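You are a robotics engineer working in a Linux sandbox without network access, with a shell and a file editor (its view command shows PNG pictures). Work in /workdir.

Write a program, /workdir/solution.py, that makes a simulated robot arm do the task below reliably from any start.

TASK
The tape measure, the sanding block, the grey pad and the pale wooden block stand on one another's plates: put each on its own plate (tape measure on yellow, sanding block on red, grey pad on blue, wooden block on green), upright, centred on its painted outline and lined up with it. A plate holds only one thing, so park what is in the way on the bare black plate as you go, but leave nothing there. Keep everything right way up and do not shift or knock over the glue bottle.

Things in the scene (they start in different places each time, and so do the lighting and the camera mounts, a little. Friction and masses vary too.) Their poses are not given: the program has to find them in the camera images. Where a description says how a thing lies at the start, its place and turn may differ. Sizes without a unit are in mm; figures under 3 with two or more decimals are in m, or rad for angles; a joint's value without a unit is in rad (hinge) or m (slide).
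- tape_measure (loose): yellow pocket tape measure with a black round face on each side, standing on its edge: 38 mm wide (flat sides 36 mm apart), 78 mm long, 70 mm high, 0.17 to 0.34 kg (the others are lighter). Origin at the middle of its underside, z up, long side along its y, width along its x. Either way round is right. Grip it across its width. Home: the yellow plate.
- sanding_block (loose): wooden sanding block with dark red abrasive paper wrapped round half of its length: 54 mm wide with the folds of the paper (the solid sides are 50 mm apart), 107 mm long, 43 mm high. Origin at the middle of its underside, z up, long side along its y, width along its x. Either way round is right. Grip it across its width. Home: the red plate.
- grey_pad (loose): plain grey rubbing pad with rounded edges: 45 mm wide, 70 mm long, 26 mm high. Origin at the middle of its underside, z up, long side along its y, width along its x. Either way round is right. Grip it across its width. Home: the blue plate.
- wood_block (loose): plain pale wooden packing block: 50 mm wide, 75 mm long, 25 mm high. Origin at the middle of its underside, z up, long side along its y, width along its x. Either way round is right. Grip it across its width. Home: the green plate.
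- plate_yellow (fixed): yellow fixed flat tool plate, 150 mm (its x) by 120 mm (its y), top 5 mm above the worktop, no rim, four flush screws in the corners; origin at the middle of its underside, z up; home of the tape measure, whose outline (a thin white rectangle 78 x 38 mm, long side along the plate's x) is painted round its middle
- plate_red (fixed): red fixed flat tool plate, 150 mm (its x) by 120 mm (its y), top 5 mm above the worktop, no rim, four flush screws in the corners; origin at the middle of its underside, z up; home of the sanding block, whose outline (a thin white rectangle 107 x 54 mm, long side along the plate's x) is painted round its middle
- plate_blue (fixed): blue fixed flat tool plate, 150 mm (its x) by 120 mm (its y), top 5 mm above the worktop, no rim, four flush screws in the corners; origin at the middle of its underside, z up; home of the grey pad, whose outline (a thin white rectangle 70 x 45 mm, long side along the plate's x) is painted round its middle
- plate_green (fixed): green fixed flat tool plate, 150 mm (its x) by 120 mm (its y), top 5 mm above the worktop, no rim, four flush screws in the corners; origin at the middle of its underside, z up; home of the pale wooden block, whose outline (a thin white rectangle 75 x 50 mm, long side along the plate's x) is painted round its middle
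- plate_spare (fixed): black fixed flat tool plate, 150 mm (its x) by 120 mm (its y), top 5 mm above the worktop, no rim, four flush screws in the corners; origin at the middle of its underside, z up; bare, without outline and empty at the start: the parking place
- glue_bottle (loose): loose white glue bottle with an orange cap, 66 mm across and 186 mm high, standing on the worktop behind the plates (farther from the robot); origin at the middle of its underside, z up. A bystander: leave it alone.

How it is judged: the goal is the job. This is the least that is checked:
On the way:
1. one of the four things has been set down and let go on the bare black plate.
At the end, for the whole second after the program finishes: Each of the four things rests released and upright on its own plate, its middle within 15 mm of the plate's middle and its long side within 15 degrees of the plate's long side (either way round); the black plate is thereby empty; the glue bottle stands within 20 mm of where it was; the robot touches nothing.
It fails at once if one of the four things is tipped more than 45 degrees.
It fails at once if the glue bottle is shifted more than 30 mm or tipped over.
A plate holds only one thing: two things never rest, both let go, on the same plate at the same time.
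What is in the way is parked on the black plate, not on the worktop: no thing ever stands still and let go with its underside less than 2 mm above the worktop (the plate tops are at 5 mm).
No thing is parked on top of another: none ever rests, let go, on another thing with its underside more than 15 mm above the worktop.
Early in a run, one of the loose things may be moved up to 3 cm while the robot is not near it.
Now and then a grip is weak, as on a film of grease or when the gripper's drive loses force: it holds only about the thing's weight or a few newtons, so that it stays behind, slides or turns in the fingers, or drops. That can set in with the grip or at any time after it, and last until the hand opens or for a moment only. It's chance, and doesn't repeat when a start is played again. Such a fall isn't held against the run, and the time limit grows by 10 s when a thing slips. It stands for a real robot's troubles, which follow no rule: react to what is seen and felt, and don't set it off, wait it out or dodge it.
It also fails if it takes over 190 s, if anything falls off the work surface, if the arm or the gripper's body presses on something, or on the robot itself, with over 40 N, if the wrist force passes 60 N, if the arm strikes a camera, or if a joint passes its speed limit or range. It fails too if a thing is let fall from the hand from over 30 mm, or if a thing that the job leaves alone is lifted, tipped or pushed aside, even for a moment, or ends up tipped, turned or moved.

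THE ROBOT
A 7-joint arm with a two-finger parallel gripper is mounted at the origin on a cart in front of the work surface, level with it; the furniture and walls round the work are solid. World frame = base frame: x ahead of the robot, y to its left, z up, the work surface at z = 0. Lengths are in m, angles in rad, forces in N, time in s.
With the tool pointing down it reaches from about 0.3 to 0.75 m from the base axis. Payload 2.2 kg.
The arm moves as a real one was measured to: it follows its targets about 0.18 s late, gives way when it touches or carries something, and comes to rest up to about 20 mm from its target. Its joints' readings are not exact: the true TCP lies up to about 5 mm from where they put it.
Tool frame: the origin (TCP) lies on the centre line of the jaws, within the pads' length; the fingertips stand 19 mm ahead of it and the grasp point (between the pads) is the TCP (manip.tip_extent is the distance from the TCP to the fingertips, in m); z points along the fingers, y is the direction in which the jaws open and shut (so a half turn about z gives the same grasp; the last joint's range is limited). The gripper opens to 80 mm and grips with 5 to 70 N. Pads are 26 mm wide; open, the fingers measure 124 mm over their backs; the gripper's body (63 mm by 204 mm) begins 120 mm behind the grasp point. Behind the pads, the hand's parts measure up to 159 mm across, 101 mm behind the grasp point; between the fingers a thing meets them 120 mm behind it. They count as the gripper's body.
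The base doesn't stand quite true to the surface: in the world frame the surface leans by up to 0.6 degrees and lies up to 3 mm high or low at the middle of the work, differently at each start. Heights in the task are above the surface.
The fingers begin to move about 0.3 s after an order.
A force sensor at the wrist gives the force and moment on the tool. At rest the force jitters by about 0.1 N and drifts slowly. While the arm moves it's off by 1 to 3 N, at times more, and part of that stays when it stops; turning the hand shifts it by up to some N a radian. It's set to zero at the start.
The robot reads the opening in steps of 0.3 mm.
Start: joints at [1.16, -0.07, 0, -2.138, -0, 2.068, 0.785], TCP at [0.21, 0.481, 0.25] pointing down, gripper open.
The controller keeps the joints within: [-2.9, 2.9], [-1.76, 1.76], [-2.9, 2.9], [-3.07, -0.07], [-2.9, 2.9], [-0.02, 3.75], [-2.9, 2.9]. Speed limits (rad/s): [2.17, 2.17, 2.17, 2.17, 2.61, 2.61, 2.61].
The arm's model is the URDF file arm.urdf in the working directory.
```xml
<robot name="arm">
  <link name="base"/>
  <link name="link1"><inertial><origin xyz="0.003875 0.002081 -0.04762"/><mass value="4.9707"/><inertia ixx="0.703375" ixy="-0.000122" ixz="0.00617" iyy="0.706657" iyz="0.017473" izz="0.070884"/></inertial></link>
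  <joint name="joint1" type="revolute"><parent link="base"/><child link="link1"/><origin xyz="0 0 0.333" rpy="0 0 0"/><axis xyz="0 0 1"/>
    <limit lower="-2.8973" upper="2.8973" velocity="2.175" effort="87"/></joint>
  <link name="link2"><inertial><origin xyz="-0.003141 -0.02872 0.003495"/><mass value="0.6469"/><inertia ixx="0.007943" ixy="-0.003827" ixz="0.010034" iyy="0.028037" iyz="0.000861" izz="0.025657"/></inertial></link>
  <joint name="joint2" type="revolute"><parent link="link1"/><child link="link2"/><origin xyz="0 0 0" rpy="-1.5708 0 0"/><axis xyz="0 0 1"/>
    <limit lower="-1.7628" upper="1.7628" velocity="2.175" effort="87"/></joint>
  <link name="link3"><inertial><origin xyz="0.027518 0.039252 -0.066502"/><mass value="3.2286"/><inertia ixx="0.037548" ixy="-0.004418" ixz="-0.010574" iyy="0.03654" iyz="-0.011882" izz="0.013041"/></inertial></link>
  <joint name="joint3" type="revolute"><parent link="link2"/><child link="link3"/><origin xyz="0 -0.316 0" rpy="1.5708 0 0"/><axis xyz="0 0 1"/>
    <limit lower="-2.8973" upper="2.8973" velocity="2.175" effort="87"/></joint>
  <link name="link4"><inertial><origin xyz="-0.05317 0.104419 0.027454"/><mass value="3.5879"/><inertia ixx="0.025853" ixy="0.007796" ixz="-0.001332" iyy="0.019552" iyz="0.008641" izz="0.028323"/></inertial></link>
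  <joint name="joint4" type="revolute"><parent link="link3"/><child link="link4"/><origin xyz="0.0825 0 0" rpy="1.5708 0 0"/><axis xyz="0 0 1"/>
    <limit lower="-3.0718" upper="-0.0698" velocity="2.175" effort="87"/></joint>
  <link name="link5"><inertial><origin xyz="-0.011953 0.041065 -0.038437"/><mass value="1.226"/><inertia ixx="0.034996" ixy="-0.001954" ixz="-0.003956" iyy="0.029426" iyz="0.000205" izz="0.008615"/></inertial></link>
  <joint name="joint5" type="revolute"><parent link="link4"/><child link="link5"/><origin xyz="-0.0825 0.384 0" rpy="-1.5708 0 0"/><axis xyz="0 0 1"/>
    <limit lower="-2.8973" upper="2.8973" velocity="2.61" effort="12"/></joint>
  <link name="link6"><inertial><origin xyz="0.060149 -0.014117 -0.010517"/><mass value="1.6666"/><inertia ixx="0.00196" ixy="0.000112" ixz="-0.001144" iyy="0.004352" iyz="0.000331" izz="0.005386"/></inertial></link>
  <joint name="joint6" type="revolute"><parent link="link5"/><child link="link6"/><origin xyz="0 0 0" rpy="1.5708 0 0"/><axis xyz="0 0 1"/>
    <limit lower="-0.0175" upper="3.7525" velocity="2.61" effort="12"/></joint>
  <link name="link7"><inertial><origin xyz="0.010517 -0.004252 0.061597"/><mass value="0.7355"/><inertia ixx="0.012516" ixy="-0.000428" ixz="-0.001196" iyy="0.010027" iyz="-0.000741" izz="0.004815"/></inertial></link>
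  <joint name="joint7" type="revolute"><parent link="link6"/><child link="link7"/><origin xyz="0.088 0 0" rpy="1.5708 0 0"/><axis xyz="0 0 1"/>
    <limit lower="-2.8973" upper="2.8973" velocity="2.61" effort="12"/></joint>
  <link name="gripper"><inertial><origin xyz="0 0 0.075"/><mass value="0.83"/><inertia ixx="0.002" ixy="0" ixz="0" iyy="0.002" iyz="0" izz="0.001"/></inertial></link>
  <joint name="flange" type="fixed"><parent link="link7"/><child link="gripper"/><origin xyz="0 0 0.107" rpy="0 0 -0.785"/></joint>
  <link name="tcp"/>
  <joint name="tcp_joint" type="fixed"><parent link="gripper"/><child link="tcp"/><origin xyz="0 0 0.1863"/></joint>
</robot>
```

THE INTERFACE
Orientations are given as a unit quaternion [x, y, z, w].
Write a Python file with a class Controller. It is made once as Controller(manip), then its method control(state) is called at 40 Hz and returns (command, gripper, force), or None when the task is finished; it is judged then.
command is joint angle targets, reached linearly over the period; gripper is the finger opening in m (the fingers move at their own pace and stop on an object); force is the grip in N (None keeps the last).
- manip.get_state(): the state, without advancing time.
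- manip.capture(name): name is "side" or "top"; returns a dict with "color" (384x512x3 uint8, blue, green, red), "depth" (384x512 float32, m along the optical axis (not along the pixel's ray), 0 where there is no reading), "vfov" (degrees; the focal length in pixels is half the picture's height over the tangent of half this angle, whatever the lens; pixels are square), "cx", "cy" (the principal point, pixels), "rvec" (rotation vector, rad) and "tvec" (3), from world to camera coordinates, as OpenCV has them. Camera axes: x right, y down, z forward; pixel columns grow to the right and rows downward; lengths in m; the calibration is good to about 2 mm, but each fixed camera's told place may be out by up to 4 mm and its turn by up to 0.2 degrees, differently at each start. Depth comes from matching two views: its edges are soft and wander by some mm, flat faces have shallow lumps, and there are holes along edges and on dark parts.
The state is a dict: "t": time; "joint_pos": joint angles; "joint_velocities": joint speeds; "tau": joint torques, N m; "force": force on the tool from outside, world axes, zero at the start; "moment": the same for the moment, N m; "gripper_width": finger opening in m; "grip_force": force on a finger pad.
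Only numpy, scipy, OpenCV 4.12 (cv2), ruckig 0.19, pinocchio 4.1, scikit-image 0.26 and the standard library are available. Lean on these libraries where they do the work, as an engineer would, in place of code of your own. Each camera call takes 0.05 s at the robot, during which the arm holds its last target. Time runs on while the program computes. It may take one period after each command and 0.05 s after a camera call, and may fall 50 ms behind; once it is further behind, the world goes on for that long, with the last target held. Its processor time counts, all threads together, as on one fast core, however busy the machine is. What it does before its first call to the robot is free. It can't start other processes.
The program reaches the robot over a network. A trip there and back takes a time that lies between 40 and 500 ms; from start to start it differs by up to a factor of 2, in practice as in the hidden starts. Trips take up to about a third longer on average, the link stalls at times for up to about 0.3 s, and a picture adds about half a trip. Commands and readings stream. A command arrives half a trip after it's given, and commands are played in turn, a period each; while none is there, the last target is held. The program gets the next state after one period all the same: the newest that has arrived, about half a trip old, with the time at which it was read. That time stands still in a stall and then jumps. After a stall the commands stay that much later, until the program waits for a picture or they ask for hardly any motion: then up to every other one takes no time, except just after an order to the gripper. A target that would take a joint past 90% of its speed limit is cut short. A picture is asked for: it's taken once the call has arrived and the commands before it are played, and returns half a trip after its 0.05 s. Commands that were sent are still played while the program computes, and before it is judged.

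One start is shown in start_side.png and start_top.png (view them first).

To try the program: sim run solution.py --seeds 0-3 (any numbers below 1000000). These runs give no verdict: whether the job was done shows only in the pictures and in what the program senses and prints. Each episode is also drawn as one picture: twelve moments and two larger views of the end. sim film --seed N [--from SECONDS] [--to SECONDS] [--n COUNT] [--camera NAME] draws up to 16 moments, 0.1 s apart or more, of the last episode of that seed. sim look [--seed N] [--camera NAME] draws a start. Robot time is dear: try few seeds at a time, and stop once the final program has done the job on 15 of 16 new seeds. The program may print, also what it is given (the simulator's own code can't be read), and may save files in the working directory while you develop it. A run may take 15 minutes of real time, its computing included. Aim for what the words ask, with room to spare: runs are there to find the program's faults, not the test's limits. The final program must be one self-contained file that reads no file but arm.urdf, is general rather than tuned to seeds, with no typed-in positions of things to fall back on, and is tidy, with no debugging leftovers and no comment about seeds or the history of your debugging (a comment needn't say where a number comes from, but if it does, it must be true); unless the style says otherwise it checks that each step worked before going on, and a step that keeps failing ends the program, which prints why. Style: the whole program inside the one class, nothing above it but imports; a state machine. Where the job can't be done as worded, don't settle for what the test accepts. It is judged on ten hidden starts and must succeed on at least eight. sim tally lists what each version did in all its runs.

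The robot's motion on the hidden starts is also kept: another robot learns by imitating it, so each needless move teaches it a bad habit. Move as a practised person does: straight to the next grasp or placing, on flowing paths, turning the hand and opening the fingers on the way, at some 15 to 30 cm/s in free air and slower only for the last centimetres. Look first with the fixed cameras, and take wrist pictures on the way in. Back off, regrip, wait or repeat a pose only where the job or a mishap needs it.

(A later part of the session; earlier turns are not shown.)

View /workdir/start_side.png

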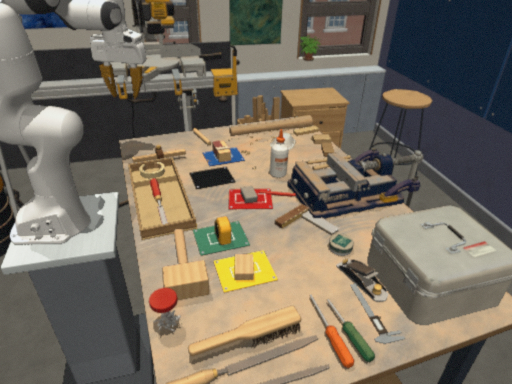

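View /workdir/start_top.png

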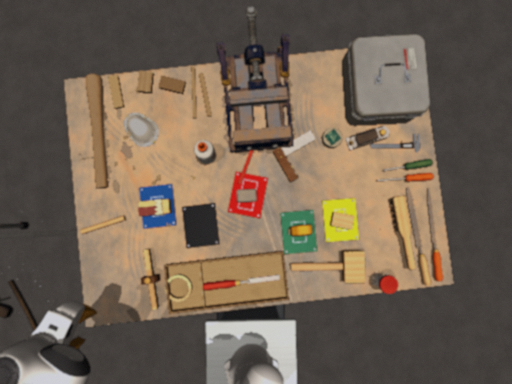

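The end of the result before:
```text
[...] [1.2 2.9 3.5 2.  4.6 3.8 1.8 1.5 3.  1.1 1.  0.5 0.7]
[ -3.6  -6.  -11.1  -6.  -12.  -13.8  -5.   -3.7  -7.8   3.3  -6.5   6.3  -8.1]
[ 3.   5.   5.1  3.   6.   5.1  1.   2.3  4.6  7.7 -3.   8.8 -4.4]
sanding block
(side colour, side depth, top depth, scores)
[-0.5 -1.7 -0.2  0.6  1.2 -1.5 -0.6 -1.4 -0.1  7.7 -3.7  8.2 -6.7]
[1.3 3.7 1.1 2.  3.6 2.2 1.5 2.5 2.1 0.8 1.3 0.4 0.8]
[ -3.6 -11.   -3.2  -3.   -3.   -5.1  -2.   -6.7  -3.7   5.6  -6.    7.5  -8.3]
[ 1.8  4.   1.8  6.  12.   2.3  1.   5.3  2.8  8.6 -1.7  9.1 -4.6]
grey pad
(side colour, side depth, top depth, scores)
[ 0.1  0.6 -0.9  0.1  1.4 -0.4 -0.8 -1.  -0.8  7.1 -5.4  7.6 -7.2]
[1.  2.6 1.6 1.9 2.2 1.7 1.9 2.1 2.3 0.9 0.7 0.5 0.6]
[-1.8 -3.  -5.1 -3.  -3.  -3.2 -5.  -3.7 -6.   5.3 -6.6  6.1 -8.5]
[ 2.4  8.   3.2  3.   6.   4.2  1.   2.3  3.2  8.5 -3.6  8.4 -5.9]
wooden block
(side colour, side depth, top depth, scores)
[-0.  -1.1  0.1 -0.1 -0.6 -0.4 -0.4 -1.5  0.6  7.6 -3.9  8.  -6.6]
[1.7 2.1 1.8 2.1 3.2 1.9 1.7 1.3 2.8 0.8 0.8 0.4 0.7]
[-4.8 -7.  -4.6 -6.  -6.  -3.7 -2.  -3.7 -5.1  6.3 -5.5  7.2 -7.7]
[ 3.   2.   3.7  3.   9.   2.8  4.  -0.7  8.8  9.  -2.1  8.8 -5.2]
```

```bash
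cd /workdir; cat > e4.py <<'E'
from ed import *
rep('''                candidates.append((inside - around, pose + [*grid[i, j, :2], 0]))
''','''                pose[:2] += grid[i, j, :2]
                bonus = self._screws_seen(view, pose) if name == self.PARKING else 0.0
                candidates.append((inside - around + bonus, pose))
''')
rep('''    def _find_plates(''','''    def _screws_seen(self, view, pose):
        """The share of a dark plate's four corners that hold a bright spot."""
        corners = np.array(list(product((-1, 1), (-1, 1), (1,)))) * [0.064, 0.049, self.PLATE[2]]
        spots = self._project(view, self._placed(corners, pose))[0]
        patches = self._sample(view.color, spots[:, None] + np.array(list(product((-1, 0, 1), repeat=2))))
        brightness = patches.mean(axis=2)
        return np.mean(brightness.max(axis=1) > 1.25 * brightness.min(axis=1) + 10)

    def _find_plates(''')
E
python3 e4.py; OMP_NUM_THREADS=1 python3 tp.py | head -26 | sed 's/.*\[/[/' | tr '\n' ' '
cat > tail.py <<'E'

import pickle, time
_C = Controller
class _M:
    def __init__(s, m): s.m=m; s.tip_extent=m.tip_extent; s.pics=[]
    def capture(s, n):
        p=s.m.capture(n); s.pics.append((s.c.now,s.c.state,n,p)); return p
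class Controller(_C):
    def __init__(s, m):
        super().__init__(_M(m)); s.manip.c=s; s.L=[]; s.dbg4=None; s.id=time.time_ns()%10**13//10**6
    def _look(s, skip=None):
        old={n:None if t.pose is None else t.pose.copy() for n,t in s.things.items()}
        v=super()._look(skip)
        for n,t in s.things.items():
            if old[n] is not None and np.linalg.norm((old[n]-t.pose)[:2])>.004: s._report('   look: %s moved %s'%(n,np.round((t.pose-old[n])*[1e3,1e3,57],1)))
        return v
    def _look_from_side(s, t):
        p=super()._look_from_side(t)
        s._report('   side %s %s'%(t.name,None if p is None else np.round(np.r_[(p-t.pose)[:2]*1e3,57*s._turn(p[2]-t.pose[2])],1)));return p
    def _learn_offset(s,t,p,n):
        s.dbg4=None; super()._learn_offset(t,p,n)
        if s.dbg4: s._report('   learn %s %s %.1f -> %s'%(s.dbg4[0],np.round(s.dbg4[1],1),s.dbg4[2],np.round(s.hand_offset*1e3,1)))
    def control(s, st):
        t0=time.process_time()
        try: r=super().control(st)
        except Exception:
            import traceback; print(traceback.format_exc()); r=None
        s.L.append(dict(st,state=s.state,goal=s.goal.copy(),hand=s.hand.copy(),F=s.force.copy(),trim=s.trim.copy(),op=s.opening,cmd=None if r is None else r[0],cpu=time.process_time()-t0,R=s.hand_rotation.copy()))
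        if r is None:
            print('log',s.id); pickle.dump((s.L,s.manip.pics),open('data/r%d.pkl'%s.id,'wb'))
        return r
E
cat > run.sh <<'E'
cat solution.py tail.py > dev.py; sim run dev.py --seeds $1
E
cat > rp.py <<'E'
import sys,pickle,numpy as np
from pl import plot
L,P=pickle.load(open('data/r%s.pkl'%sys.argv[1],'rb'))
g=lambda k:np.array([l[k] for l in L]);t=g('t');G=g('goal');Hn=g('hand');k=5
E=Hn-np.r_[[G[0]]*k,G[:-k]]
names=['survey','choose','approach','peek','grip','carry','touch_down','release','back_off','withdraw','inspect','lift_clear']
sp=np.linalg.norm(np.gradient(Hn[:,:3],axis=0),axis=1)/.025
pan=[('xy',Hn[:,:2]),('z',np.c_[Hn[:,2],G[:,2]]),('err',np.clip(E*[1e3,1e3,1e3,57],-12,12)),('speed',np.clip(sp,0,.5)),('F',g('F')),('w, grip/500',np.c_[g('gripper_width'),g('op'),g('grip_force')/500]),('trim',g('trim')*[1e3,1e3,1e3,57,57,57]),('state',[names.index(s) for s in g('state')])]
m=np.ones(len(t),bool) if len(sys.argv)<3 else (t>float(sys.argv[2]))&(t<float(sys.argv[3]))
plot(t[m],[(n,np.array(y)[m]) for n,y in pan],'p.png',W=1800,H=160)
E
sh run.sh 0
```

```text
[0.52, 1.44, 2.28] [0.33, 0.35, 2.83] [0.73, 1.04, 2.67] [0.72, 1.33, 2.83] [0.22, 1.04, 2.81] [0.53, 0.69, 2.77] [0.21, 0.76, 2.78] [0.46, 0.48, 2.74] [0.23, 0.78, 2.75] [0.95, 1.17, 2.78] [0.71, 0.74, 2.75] [0.71, 1.34, 2.72] [0.6, 0.76, 2.75] [0.24, 0.93, 2.67] [0.6, 1.11, 2.78] [0.45, 0.59, 2.81] [0.17, 0.37, 2.37] [0.49, 0.64, 2.74] [0.34, 1.36, 2.79] [0.52, 1.15, 2.73] [0.69, 0.99, 2.6] [0.51, 0.74, 2.79] [0.48, 0.68, 2.76] [0.36, 0.71, 2.79] [0.47, 1.03, 2.44] [0.53, 0.68, 2.78] seed 0: ran (50.37 s, 0.33 s of it while the program computed)
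  peaks (forces smoothed over 0.04 s; joint_speed as a share of its limit): {'wrist_N': 8.65, 'joint_speed': 0.67}
  printed:
      0.00 s  taking the sanding block to the black plate
      2.45 s     side sanding block [-2.4 -2.   0. ]
      8.62 s  taking the grey pad to the blue plate
     11.12 s     side grey pad [1.8 1.  0. ]
     12.16 s     learn sanding block [-2.4  2.4] 0.4 -> [ 0.3 -2.1]
     16.00 s  taking the sanding block to the red plate
     19.96 s     learn grey pad [ 1.8 -0.6] 2.7 -> [-0.7 -2.3]
     24.06 s     look: grey pad moved [-6.6  1.2  0. ]
     24.50 s  taking the tape measure to the black plate
     27.18 s     learn sanding block [0.  1.2] -0.3 -> [-0.6 -2.9]
     32.82 s  taking the wooden block to the green plate
     35.19 s     learn tape measure [ 0.  -1.2] 1.6 -> [-0.3 -2.4]
     39.48 s  taking the tape measure to the yellow plate
     43.16 s     learn wooden block [1.8 0.6] 2.3 -> [-1.1 -3. ]
     43.16 s     look: grey pad moved [ 4.8 -2.4  6. ]
     46.93 s     look: grey pad moved [-6.6  0.6 -3.2]
     48.79 s     learn tape measure [ 0.6 -3. ] -3.1 -> [-0.9 -1.7]
     48.79 s  the tape measure is home: 0.9 mm and 3.4 degrees off
     48.79 s  the sanding block is home: 0.3 mm and 2.4 degrees off
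     48.79 s  the grey pad is home: 2.0 mm and 0.0 degrees off
     48.79 s  the wooden block is home: 6.0 mm and 2.8 degrees off
    log 9911702
seed 0 drawn, picture: /workdir/pics/film_29_0.png
1 run
```

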